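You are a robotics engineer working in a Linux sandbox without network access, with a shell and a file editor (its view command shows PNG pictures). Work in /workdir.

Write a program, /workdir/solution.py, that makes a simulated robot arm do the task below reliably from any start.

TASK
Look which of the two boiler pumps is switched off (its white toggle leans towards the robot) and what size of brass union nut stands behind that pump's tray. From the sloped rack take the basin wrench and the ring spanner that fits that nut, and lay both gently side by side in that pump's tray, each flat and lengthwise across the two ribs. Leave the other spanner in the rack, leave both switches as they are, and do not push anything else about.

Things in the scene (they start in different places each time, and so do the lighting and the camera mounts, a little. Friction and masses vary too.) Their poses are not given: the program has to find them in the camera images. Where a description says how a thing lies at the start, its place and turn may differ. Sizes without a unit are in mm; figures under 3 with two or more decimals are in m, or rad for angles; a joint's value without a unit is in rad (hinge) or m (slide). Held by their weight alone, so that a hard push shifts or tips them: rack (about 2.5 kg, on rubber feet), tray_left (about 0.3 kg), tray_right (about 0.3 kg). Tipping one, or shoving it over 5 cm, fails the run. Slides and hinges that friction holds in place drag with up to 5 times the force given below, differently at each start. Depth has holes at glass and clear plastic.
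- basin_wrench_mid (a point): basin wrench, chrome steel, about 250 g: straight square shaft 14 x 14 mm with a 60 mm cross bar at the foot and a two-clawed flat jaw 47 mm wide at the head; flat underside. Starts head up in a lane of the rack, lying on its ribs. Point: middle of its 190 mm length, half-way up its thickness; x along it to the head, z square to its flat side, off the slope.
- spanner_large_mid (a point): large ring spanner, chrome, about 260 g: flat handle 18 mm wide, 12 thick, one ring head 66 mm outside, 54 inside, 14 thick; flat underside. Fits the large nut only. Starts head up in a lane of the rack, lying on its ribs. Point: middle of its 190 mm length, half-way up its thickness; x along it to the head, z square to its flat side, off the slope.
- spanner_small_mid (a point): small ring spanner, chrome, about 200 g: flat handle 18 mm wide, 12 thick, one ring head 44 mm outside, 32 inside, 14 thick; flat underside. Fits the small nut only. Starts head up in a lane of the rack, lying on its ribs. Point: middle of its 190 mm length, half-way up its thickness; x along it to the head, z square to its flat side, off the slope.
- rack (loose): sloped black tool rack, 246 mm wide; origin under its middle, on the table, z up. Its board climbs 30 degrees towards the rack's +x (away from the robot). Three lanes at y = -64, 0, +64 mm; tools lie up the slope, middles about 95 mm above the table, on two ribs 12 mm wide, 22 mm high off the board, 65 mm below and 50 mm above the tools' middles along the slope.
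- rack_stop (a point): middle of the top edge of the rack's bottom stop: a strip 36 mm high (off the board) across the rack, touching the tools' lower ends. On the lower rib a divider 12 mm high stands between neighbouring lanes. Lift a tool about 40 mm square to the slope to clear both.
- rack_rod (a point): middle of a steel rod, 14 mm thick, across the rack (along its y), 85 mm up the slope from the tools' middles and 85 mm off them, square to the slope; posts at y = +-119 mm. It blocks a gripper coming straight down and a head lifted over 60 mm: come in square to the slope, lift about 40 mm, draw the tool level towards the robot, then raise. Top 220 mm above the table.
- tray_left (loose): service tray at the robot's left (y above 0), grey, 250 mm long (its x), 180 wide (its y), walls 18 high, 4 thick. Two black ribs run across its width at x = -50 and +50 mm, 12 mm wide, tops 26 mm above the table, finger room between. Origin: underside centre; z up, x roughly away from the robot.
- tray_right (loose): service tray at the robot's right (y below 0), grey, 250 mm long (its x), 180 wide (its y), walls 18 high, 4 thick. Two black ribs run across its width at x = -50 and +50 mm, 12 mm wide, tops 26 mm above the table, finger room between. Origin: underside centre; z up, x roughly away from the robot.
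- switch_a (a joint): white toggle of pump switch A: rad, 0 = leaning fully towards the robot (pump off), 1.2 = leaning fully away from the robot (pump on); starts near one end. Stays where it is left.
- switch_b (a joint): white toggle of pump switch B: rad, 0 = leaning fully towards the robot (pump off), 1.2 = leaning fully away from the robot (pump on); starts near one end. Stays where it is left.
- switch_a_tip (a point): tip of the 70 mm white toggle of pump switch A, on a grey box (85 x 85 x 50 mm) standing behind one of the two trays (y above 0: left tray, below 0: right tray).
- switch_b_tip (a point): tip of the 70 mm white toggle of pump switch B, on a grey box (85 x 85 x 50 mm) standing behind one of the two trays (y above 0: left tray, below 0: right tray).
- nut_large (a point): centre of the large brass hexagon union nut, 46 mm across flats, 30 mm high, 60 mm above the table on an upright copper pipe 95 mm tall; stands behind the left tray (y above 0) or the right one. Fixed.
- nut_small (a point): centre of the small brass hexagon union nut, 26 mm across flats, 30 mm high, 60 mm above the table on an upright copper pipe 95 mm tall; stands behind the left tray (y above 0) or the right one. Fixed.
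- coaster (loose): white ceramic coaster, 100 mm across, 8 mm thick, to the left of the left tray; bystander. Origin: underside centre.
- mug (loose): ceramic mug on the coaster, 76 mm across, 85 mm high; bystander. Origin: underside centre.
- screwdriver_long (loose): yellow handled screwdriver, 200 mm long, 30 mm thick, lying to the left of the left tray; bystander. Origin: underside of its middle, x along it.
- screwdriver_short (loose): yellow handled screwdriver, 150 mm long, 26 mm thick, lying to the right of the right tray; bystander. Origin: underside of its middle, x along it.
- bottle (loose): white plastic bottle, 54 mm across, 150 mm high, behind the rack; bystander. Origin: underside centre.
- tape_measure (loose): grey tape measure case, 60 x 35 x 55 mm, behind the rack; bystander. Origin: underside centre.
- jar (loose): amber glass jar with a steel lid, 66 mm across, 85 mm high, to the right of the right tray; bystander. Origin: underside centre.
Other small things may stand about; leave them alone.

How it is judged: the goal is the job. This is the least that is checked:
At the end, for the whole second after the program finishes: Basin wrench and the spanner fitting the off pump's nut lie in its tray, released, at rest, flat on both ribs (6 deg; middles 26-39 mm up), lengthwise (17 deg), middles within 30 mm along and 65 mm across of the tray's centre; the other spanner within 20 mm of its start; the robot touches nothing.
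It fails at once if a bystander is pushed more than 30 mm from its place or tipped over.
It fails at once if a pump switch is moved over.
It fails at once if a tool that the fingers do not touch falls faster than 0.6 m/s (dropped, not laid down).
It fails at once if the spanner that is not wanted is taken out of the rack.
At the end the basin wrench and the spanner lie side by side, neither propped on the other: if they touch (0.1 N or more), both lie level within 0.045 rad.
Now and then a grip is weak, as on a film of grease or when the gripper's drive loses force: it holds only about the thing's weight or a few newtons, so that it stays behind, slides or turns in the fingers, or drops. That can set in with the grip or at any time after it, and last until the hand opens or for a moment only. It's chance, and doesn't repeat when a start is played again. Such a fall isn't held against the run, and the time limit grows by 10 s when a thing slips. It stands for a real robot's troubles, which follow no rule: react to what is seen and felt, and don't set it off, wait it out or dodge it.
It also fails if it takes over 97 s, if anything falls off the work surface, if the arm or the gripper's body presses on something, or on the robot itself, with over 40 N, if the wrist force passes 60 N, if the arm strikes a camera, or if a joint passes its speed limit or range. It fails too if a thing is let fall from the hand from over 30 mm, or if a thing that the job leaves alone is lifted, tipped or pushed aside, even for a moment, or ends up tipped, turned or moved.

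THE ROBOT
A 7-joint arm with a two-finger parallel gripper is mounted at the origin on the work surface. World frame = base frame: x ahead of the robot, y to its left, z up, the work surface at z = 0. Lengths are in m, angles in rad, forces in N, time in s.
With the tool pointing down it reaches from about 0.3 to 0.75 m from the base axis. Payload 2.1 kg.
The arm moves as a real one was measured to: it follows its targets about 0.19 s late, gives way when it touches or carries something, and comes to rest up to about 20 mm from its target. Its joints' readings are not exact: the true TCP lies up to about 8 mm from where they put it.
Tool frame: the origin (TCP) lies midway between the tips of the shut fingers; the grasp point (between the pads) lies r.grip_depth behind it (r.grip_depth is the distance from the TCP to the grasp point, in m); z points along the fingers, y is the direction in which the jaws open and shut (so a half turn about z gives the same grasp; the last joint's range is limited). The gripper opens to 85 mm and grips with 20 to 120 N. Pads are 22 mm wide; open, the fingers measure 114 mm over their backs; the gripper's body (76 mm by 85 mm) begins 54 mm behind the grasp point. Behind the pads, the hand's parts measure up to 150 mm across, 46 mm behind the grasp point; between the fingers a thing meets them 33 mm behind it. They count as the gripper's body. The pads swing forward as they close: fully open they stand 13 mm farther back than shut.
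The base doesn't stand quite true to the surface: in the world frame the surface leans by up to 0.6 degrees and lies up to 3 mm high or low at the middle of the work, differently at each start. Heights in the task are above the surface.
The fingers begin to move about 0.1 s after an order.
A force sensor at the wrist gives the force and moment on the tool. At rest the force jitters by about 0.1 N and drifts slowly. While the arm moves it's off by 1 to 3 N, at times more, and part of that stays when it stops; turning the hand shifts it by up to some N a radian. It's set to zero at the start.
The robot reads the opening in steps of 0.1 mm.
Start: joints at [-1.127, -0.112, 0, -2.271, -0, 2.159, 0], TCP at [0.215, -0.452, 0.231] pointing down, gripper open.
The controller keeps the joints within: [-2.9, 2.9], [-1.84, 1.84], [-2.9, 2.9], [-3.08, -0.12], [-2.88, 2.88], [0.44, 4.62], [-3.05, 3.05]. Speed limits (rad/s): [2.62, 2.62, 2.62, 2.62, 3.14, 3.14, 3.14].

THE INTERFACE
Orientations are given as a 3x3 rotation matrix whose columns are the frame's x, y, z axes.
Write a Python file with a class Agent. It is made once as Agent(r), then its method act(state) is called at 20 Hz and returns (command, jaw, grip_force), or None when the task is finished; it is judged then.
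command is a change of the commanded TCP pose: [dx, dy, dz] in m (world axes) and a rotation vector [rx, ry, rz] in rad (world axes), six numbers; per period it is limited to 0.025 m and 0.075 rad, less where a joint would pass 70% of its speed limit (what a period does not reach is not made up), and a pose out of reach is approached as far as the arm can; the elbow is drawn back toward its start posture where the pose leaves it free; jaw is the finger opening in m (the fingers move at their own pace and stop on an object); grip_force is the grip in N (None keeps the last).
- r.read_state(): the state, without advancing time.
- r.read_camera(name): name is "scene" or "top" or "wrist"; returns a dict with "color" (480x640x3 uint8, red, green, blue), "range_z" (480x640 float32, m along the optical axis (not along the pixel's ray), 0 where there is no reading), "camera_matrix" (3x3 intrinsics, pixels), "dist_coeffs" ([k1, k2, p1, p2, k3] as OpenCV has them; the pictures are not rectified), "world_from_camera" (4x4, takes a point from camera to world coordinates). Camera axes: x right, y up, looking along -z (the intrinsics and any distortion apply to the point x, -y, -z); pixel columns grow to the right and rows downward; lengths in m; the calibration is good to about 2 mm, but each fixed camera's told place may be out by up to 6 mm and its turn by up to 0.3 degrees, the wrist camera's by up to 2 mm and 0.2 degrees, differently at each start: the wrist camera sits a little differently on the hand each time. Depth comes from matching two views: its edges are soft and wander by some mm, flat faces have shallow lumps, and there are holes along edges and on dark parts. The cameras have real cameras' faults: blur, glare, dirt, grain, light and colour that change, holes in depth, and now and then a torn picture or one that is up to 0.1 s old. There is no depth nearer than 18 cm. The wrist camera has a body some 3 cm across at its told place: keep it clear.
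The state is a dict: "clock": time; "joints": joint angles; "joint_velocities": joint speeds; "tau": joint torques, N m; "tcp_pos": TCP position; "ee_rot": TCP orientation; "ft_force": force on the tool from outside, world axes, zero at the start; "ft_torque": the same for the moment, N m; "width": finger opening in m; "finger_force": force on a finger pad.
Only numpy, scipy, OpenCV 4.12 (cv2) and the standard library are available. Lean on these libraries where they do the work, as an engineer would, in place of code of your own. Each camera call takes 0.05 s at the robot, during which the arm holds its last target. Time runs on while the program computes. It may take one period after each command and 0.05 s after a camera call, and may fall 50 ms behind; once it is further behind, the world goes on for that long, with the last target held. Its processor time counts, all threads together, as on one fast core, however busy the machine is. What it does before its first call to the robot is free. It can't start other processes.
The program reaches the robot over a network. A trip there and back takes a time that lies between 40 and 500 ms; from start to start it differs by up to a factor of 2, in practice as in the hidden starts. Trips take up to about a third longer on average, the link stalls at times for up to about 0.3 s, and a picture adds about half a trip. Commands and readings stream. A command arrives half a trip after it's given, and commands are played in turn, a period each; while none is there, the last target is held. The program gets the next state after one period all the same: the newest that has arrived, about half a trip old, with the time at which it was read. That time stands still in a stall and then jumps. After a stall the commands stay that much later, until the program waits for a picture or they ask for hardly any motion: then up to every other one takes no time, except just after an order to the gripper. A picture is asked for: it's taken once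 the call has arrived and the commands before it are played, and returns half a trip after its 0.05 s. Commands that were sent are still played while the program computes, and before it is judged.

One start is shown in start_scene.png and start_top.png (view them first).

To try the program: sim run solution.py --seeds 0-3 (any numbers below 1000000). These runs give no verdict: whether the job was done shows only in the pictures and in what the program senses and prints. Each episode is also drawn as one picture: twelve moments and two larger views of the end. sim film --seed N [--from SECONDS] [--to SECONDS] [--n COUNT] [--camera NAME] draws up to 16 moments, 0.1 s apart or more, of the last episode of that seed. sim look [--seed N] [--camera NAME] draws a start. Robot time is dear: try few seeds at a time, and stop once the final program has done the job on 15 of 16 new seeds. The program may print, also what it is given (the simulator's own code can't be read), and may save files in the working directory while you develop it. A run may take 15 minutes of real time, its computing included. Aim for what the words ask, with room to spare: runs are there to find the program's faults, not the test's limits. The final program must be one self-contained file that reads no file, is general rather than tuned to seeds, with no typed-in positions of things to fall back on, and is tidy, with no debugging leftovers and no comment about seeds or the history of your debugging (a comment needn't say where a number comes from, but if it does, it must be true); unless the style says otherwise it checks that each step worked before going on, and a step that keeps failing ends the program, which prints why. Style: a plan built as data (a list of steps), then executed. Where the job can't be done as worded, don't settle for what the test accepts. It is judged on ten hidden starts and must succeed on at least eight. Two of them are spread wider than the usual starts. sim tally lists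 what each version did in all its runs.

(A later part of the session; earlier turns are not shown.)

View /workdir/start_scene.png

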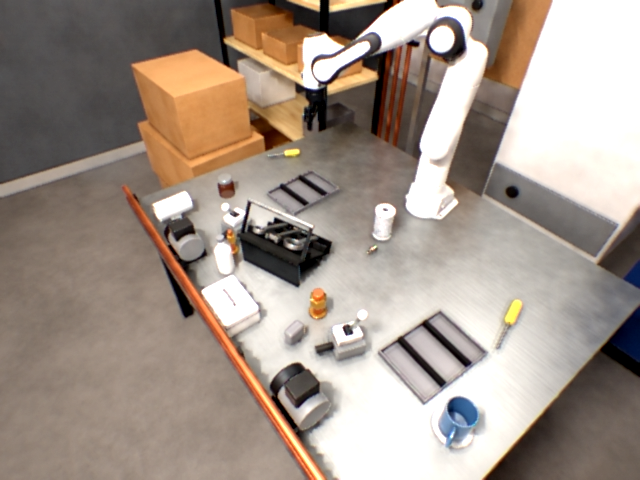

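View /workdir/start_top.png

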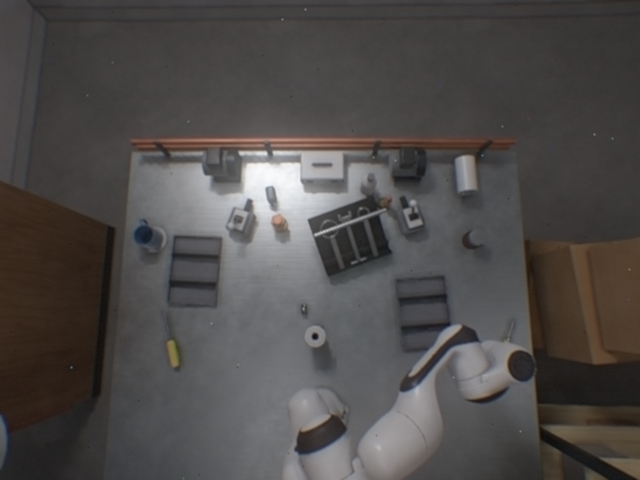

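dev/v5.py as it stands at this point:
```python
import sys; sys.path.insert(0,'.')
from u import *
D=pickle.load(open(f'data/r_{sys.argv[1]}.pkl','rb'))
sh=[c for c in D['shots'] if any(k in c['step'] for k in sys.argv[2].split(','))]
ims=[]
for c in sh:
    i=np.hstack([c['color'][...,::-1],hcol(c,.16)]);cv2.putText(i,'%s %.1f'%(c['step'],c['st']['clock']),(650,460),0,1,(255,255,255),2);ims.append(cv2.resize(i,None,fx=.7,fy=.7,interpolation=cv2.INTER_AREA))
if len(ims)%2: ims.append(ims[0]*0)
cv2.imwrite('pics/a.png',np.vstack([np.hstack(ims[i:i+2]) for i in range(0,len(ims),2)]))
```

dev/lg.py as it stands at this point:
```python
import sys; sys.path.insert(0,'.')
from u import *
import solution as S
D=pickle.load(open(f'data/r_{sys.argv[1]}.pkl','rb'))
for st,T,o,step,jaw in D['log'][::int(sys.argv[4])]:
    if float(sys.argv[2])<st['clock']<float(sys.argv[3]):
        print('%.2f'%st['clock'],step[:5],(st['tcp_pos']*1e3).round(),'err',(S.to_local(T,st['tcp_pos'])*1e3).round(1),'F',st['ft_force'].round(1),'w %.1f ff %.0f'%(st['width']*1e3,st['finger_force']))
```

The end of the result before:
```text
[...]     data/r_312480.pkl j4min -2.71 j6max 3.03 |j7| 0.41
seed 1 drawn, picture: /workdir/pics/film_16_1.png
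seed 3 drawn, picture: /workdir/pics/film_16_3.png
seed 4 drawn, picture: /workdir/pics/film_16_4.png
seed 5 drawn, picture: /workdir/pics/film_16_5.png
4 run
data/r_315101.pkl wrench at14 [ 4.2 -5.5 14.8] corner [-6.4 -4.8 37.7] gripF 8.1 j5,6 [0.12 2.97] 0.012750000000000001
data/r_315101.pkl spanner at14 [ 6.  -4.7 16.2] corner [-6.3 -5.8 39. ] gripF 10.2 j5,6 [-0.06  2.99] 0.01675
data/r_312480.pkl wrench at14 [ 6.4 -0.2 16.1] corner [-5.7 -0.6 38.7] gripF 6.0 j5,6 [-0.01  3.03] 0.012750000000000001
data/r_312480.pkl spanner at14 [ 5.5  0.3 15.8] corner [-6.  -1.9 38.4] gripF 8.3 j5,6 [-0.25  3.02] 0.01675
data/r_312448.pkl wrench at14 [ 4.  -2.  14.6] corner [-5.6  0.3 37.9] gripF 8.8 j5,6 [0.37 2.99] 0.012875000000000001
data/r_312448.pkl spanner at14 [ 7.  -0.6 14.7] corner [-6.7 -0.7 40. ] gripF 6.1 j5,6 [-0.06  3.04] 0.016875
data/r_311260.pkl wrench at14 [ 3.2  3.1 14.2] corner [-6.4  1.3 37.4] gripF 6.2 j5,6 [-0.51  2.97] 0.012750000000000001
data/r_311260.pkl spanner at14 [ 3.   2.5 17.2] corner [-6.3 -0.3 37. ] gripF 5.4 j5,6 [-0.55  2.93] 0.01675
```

```bash
cd /workdir; cat > dev/x2.py <<'E'
_B=Agent
class Agent(_B):
    n=Counter()
    def act(s,st):
        o=super().act(st)
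        if o is None: return o
        s.n[D['step']]+=1
        if D['step'] in DROP and 0<=s.n[D['step']]-DROP[D['step']]<5: return o[0],0.03,o[2]
        return o
E
(cat solution.py dev/tail.py dev/x2.py; echo "DROP={'withdraw wrench':36,'carry spanner':25}") > dbg.py; sim run dbg.py --seeds 6-7
```

```text
seed 6: ran (92.45 s, 1.23 s of it while the program computed)
  peaks (forces smoothed over 0.04 s; joint_speed as a share of its limit): {'wrist_N': 15.34, 'joint_speed': 0.7}
  printed:
    0.0 survey
    0.0 read_pump
    The left pump is off; its nut takes the small spanner.
    5.0 measure_tray
    7.5 locate wrench
    10.7 grip wrench
    16.3 withdraw wrench
    18.7 carry wrench
    Step 'carry wrench' failed (1 of 3): the basin wrench slipped out of the fingers.
    20.6 locate wrench
    22.5 grip wrench
    28.8 withdraw wrench
    Step 'withdraw wrench' failed (1 of 4): the basin wrench slipped out of the fingers.
    31.3 locate wrench
    33.3 grip wrench
    39.5 withdraw wrench
    41.0 carry wrench
    47.9 lay_down wrench
    51.5 inspect wrench
    53.9 confirm wrench
    54.4 locate spanner
    57.5 grip spanner
    62.9 withdraw spanner
    65.2 carry spanner
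    Step 'carry spanner' failed (1 of 3): the small spanner slipped out of the fingers.
    68.8 locate spanner
    70.3 grip spanner
    77.4 withdraw spanner
    78.7 carry spanner
    85.2 lay_down spanner
    88.4 inspect spanner
    90.5 confirm spanner
    Both tools lie in the tray.
    data/r_350386.pkl j4min -3.07 j6max 3.33 |j7| 1.08
seed 7: ran (94.44 s, 1.67 s of it while the program computed)
  peaks (forces smoothed over 0.04 s; joint_speed as a share of its limit): {'wrist_N': 17.73, 'joint_speed': 0.63}
  printed:
    0.0 survey
    0.0 read_pump
    The left pump is off; its nut takes the large spanner.
    5.0 measure_tray
    7.2 locate wrench
    9.4 grip wrench
    15.8 withdraw wrench
    18.2 carry wrench
    Step 'carry wrench' failed (1 of 3): the basin wrench slipped out of the fingers.
    20.0 locate wrench
    21.9 grip wrench
    28.6 withdraw wrench
    Step 'withdraw wrench' failed (1 of 4): the hand met something on its way.
    31.7 locate wrench
    33.6 grip wrench
    39.8 withdraw wrench
    Step 'withdraw wrench' failed (2 of 4): the basin wrench slipped out of the fingers.
    42.2 locate wrench
    44.1 grip wrench
    49.7 withdraw wrench
    51.0 carry wrench
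    54.9 lay_down wrench
    57.5 inspect wrench
    59.5 confirm wrench
    59.9 locate spanner
    61.9 grip spanner
    68.2 withdraw spanner
    70.3 carry spanner
    Step 'carry spanner' failed (1 of 3): the large spanner slipped out of the fingers.
    73.8 locate spanner
    75.7 grip spanner
    82.6 withdraw spanner
    83.9 carry spanner
    87.5 lay_down spanner
    90.4 inspect spanner
    92.6 confirm spanner
    Both tools lie in the tray.
    data/r_291845.pkl j4min -2.90 j6max 3.08 |j7| 2.05
seed 6 drawn, picture: /workdir/pics/film_18_6.png
seed 7 drawn, picture: /workdir/pics/film_18_7.png
2 run
```

```bash
cd /workdir; python3 dev/v5.py 350386 locate,"inspect sp"; cp pics/a.png pics/b.png; python3 dev/v5.py 291845 locate; python3 dev/lg.py 350386 17.5 21 4; echo; python3 dev/lg.py 350386 26 31 4; echo; python3 dev/lg.py 291845 26.5 31 4;echo; python3 dev/lg.py 291845 38 42 4
```

View /workdir/pics/b.png

View /workdir/pics/a.png

```text
17.53 withd [505.  16. 115.] err [33.7  1.1 25.5] F [-3.8 -1.  -3.9] w 12.8 ff 60
17.73 withd [494.  14. 118.] err [37.2 -0.5 22.6] F [-4.3 -1.4 -3.9] w 12.8 ff 60
17.93 withd [481.  11. 119.] err [37.8 -1.2 21. ] F [-4.5 -1.8 -3.9] w 12.8 ff 59
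18.12 withd [470.   8. 120.] err [39.5 -1.4 19.2] F [-4.1 -1.4 -3.6] w 12.8 ff 59
18.33 withd [457.   5. 121.] err [39.2 -1.5 17.6] F [-5.  -2.  -3.8] w 12.8 ff 59
18.53 withd [446.   1. 124.] err [35.5 -0.9 13.4] F [-4.6 -0.8 -0.3] w 29.9 ff 0
18.73 carry [435.  -2. 127.] err [24.6 -0.3  8.2] F [-4.2 -1.5 -0. ] w 16.8 ff 0
18.93 carry [425.  -5. 128.] err [14.7 -0.2  6.1] F [-5.3 -1.2 -0.1] w 0.0 ff 0
19.13 carry [422.  -5. 129.] err [11.6 -0.6  4.9] F [-4.8 -1.2 -0.2] w 0.0 ff 0
19.33 carry [422.  -5. 129.] err [11.4 -0.7  4.5] F [-4.5 -1.  -0.4] w 20.8 ff 0
19.53 carry [422.  -5. 129.] err [11.4 -0.7  4.4] F [-4.7 -1.2 -0.2] w 49.5 ff 0
19.73 carry [422.  -5. 129.] err [11.3 -0.7  4.8] F [-4.4 -1.1 -0.4] w 50.0 ff 0
19.93 carry [422.  -5. 129.] err [ 8.9 -0.6 19.2] F [-4.6 -1.4 -0.3] w 50.0 ff 0
20.13 carry [420.  -5. 130.] err [ 3.4 -1.1 41.9] F [-4.3 -0.9 -0.6] w 50.0 ff 0
20.33 carry [415.  -6. 141.] err [-2.9 -1.6 49. ] F [-5.2 -1.1 -1. ] w 50.0 ff 0
20.53 carry [413.  -7. 166.] err [-1.6 -1.5 25.8] F [-5.3 -1.3  0.1] w 50.0 ff 0
20.73 locat [411.  -7. 187.] err [-0.1 -1.2  8.4] F [-4.9 -1.   0.9] w 50.0 ff 0
20.93 locat [410.  -8. 192.] err [-5.1 -1.4 28.7] F [-5.2 -1.3 -0.3] w 61.9 ff 0

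26.03 grip  [422.  -9. 111.] err [-1.5  0.  -2.3] F [-4.9 -1.2 -0.3] w 50.0 ff 0
26.23 grip  [423.  -9. 110.] err [-1.  -0.1 -1.2] F [-4.6 -1.2 -0.6] w 50.0 ff 0
26.43 grip  [424.  -9. 109.] err [-0.6 -0.  -3.2] F [-4.7 -1.2 -0.6] w 50.0 ff 0
26.63 grip  [424.  -9. 109.] err [ -0.3   0.  -12.7] F [-4.7 -1.2 -0.2] w 50.0 ff 0
26.83 grip  [425.  -8. 107.] err [  0.3  -0.2 -21.6] F [-5.  -1.3  0. ] w 50.0 ff 0
27.03 grip  [426.  -7.  99.] err [ -0.   -1.  -24.4] F [-4.8 -1.5 -0.3] w 50.0 ff 0
27.23 grip  [428.  -6.  88.] err [ -0.8  -1.5 -22.1] F [-4.8 -1.5 -0.2] w 50.0 ff 0
27.43 grip  [430.  -6.  77.] err [ -0.7  -1.5 -12.8] F [-4.7 -1.  -0.9] w 50.0 ff 0
27.63 grip  [433.  -6.  68.] err [-0.4 -0.7 -3.7] F [-4.2 -1.2 -0.5] w 50.0 ff 0
27.83 grip  [434.  -7.  65.] err [ 0.4  0.4 -0.2] F [-5.1 -1.3 -0.4] w 50.0 ff 0
28.02 grip  [435.  -7.  65.] err [ 1.2  0.7 -0.2] F [-4.5 -1.1 -0.5] w 50.0 ff 0
28.23 grip  [435.  -7.  65.] err [ 1.4  0.8 -0.3] F [-4.9 -1.3 -0.7] w 50.0 ff 0
28.43 grip  [435.  -7.  65.] err [ 1.6  0.9 -0.3] F [-4.6 -1.1 -0.5] w 36.8 ff 0
28.62 grip  [436.  -4.  66.] err [ 2.5 -2.4 -0.3] F [-9.  -2.2  5.4] w 12.0 ff 61
28.83 withd [436.  -4.  66.] err [ 2.7 -2.3  0.6] F [-8.7 -1.7  5.3] w 12.0 ff 61
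29.03 withd [436.  -4.  66.] err [ 5.4 -2.5 10.7] F [-5.3 -1.4  0.8] w 13.1 ff 30
29.23 withd [436.  -4.  66.] err [ 8.7 -2.6 23.2] F [-5.6 -0.1  1.4] w 13.2 ff 23
29.43 withd [436.  -7.  67.] err [11.9 -0.1 34.3] F [-4.5 -0.5 -2.6] w 13.2 ff 22
29.63 withd [434. -12.  75.] err [16.7  3.7 35.8] F [-3.9 -0.1 -2.2] w 12.4 ff 15
29.83 withd [430. -14.  90.] err [15.9  4.9 20.8] F [-4.5 -1.3 -0.7] w 0.0 ff 0
30.03 withd [423. -14. 100.] err [11.   4.   9.1] F [-4.5 -1.1 -0.5] w 13.4 ff 0
30.23 withd [420. -14. 103.] err [8.5 2.8 6.1] F [-5.  -1.3 -0.3] w 42.0 ff 0
30.43 withd [419. -14. 102.] err [7.4 2.5 6.6] F [-4.8 -1.4 -0.5] w 50.0 ff 0
30.63 withd [419. -14. 102.] err [ 7.5  2.5 15.9] F [-4.7 -1.6 -0.5] w 50.0 ff 0
30.83 withd [418. -14. 102.] err [ 7.   2.3 39.5] F [-4.4 -1.1 -1. ] w 50.0 ff 0

26.52 grip  [456. -40.  90.] err [ -0.9   0.9 -23.6] F [-2.   1.2 -0.5] w 50.0 ff 0
26.72 grip  [458. -40.  79.] err [ -1.1   0.5 -17.5] F [-2.5  1.   0. ] w 50.0 ff 0
26.92 grip  [461. -39.  69.] err [-0.8 -1.1 -7.3] F [-2.1  1.1 -0.6] w 50.0 ff 0
27.12 grip  [463. -39.  63.] err [-0.4 -2.2 -1. ] F [-2.2  1.1 -0.2] w 50.0 ff 0
27.32 grip  [465. -40.  62.] err [ 0.9 -1.4 -0.2] F [-2.1  1.2 -0.1] w 50.0 ff 0
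27.52 grip  [465. -41.  63.] err [ 1.6 -0.2 -0.3] F [-2.2  1.5 -0.4] w 50.0 ff 0
27.72 grip  [465. -42.  63.] err [ 1.9  0.6 -0.3] F [-2.4  1.2 -0.3] w 50.0 ff 0
27.92 grip  [465. -42.  63.] err [ 2.2  1.1 -0.4] F [-2.3  0.9 -0.2] w 50.0 ff 0
28.12 grip  [465. -43.  63.] err [ 2.2  1.4 -0.3] F [-2.2  1.2 -0. ] w 50.0 ff 0
28.32 grip  [465. -45.  63.] err [ 2.5  4.  -0.1] F [-9.5 -3.5  9.5] w 28.1 ff 8
28.52 grip  [464. -50.  64.] err [ 2.7  8.5 -1.1] F [-4.  -1.9  2.8] w 12.9 ff 58
28.72 withd [464. -50.  64.] err [3.4 8.4 1.3] F [-3.8 -2.2  2.4] w 12.8 ff 58
28.92 withd [464. -50.  64.] err [ 6.4  8.2 13.1] F [-3.6 -3.   2.1] w 12.8 ff 58
29.12 withd [464. -50.  64.] err [ 9.7  8.  25.6] F [-3.2 -3.9 -0.3] w 12.8 ff 58
29.32 withd [464. -49.  64.] err [12.9  7.8 37.7] F [ 1.5 -5.  -9.4] w 12.6 ff 57
29.52 withd [461. -44.  65.] err [ 4.2  3.7 17.6] F [  2.6  -2.4 -13.3] w 12.4 ff 58
29.72 withd [453. -35.  67.] err [-9.5 -3.4 -7.7] F [-3.2  1.3 -3.8] w 12.1 ff 58
29.92 withd [457. -31.  71.] err [ -6.2  -8.4 -10.9] F [-2.1  1.1 -2. ] w 12.1 ff 58
30.12 withd [458. -31.  68.] err [-6.1 -8.9 -7.6] F [-5.4  1.8  3.2] w 12.1 ff 62
30.32 withd [458. -31.  68.] err [-6.  -8.7 -7.6] F [-6.1  3.   4. ] w 12.1 ff 63
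30.52 withd [459. -30.  69.] err [ -5.  -10.1  -8.2] F [-2.8  2.3  0.4] w 34.1 ff 0
30.72 withd [461. -33.  70.] err [-2.5 -6.9 -8.8] F [-2.5  1.5  0. ] w 50.0 ff 0
30.92 withd [461. -34.  70.] err [-2.2 -6.3 -4.2] F [-2.4  1.3 -0.4] w 50.0 ff 0

38.17 grip  [432. -31.  94.] err [ -1.    0.9 -24.4] F [-2.4  1.6 -0. ] w 34.0 ff 0
38.37 grip  [434. -31.  83.] err [ -1.4   1.3 -22.2] F [-2.2  1.1 -0.1] w 34.0 ff 0
38.57 grip  [437. -32.  72.] err [ -1.    1.3 -12.7] F [-2.3  1.  -0.6] w 34.0 ff 0
38.77 grip  [440. -31.  63.] err [-0.7  0.3 -3.7] F [-1.9  1.2 -0.2] w 34.0 ff 0
38.97 grip  [442. -31.  60.] err [ 0.3 -0.3 -0.4] F [-2.6  1.  -0.6] w 34.0 ff 0
39.17 grip  [442. -31.  61.] err [ 1.2 -0.5 -0.4] F [-2.2  1.4 -0.1] w 34.0 ff 0
39.37 grip  [443. -31.  61.] err [ 1.4 -0.5 -0.5] F [-2.3  1.6  0.3] w 34.0 ff 0
39.57 grip  [443. -31.  61.] err [ 1.6 -0.6 -0.6] F [-3.   4.9  0.9] w 19.5 ff 2
39.77 withd [443. -30.  61.] err [ 1.9 -0.9 -0.6] F [-6.2  1.6  5.7] w 12.1 ff 62
39.97 withd [443. -31.  61.] err [ 3.8 -0.7  7.2] F [-3.5  1.6  1.8] w 13.5 ff 17
40.17 withd [443. -31.  61.] err [ 7.1 -0.5 19.8] F [-3.4  1.7  1.3] w 13.5 ff 17
40.37 withd [443. -31.  62.] err [10.7 -0.2 31.6] F [-2.5  1.4 -1.8] w 13.5 ff 16
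40.57 withd [442. -30.  69.] err [15.7 -0.2 36.3] F [-1.8  1.5 -1.8] w 13.5 ff 11
40.77 withd [438. -30.  82.] err [17.2  0.1 24.3] F [-2.7  0.6 -0.5] w 0.0 ff 0
40.97 withd [430. -29.  93.] err [11.5  0.6 11.7] F [-2.2  1.  -0.3] w 7.1 ff 0
41.17 withd [426. -28.  97.] err [8.7 0.6 6.7] F [-2.4  1.   0.2] w 33.8 ff 0
41.37 withd [425. -28.  96.] err [7.3 0.8 8.7] F [-2.5  0.9 -0.2] w 34.0 ff 0
41.57 withd [425. -28.  96.] err [ 7.4  0.9 28.1] F [-2.4  0.8  0.1] w 34.0 ff 0
41.77 withd [422. -28.  98.] err [ 5.7  1.1 49.6] F [-1.9  0.8 -1.2] w 34.0 ff 0
41.97 withd [418. -28. 115.] err [ 5.6  1.4 46.8] F [-2.2  1.6 -0.8] w 34.0 ff 0
```

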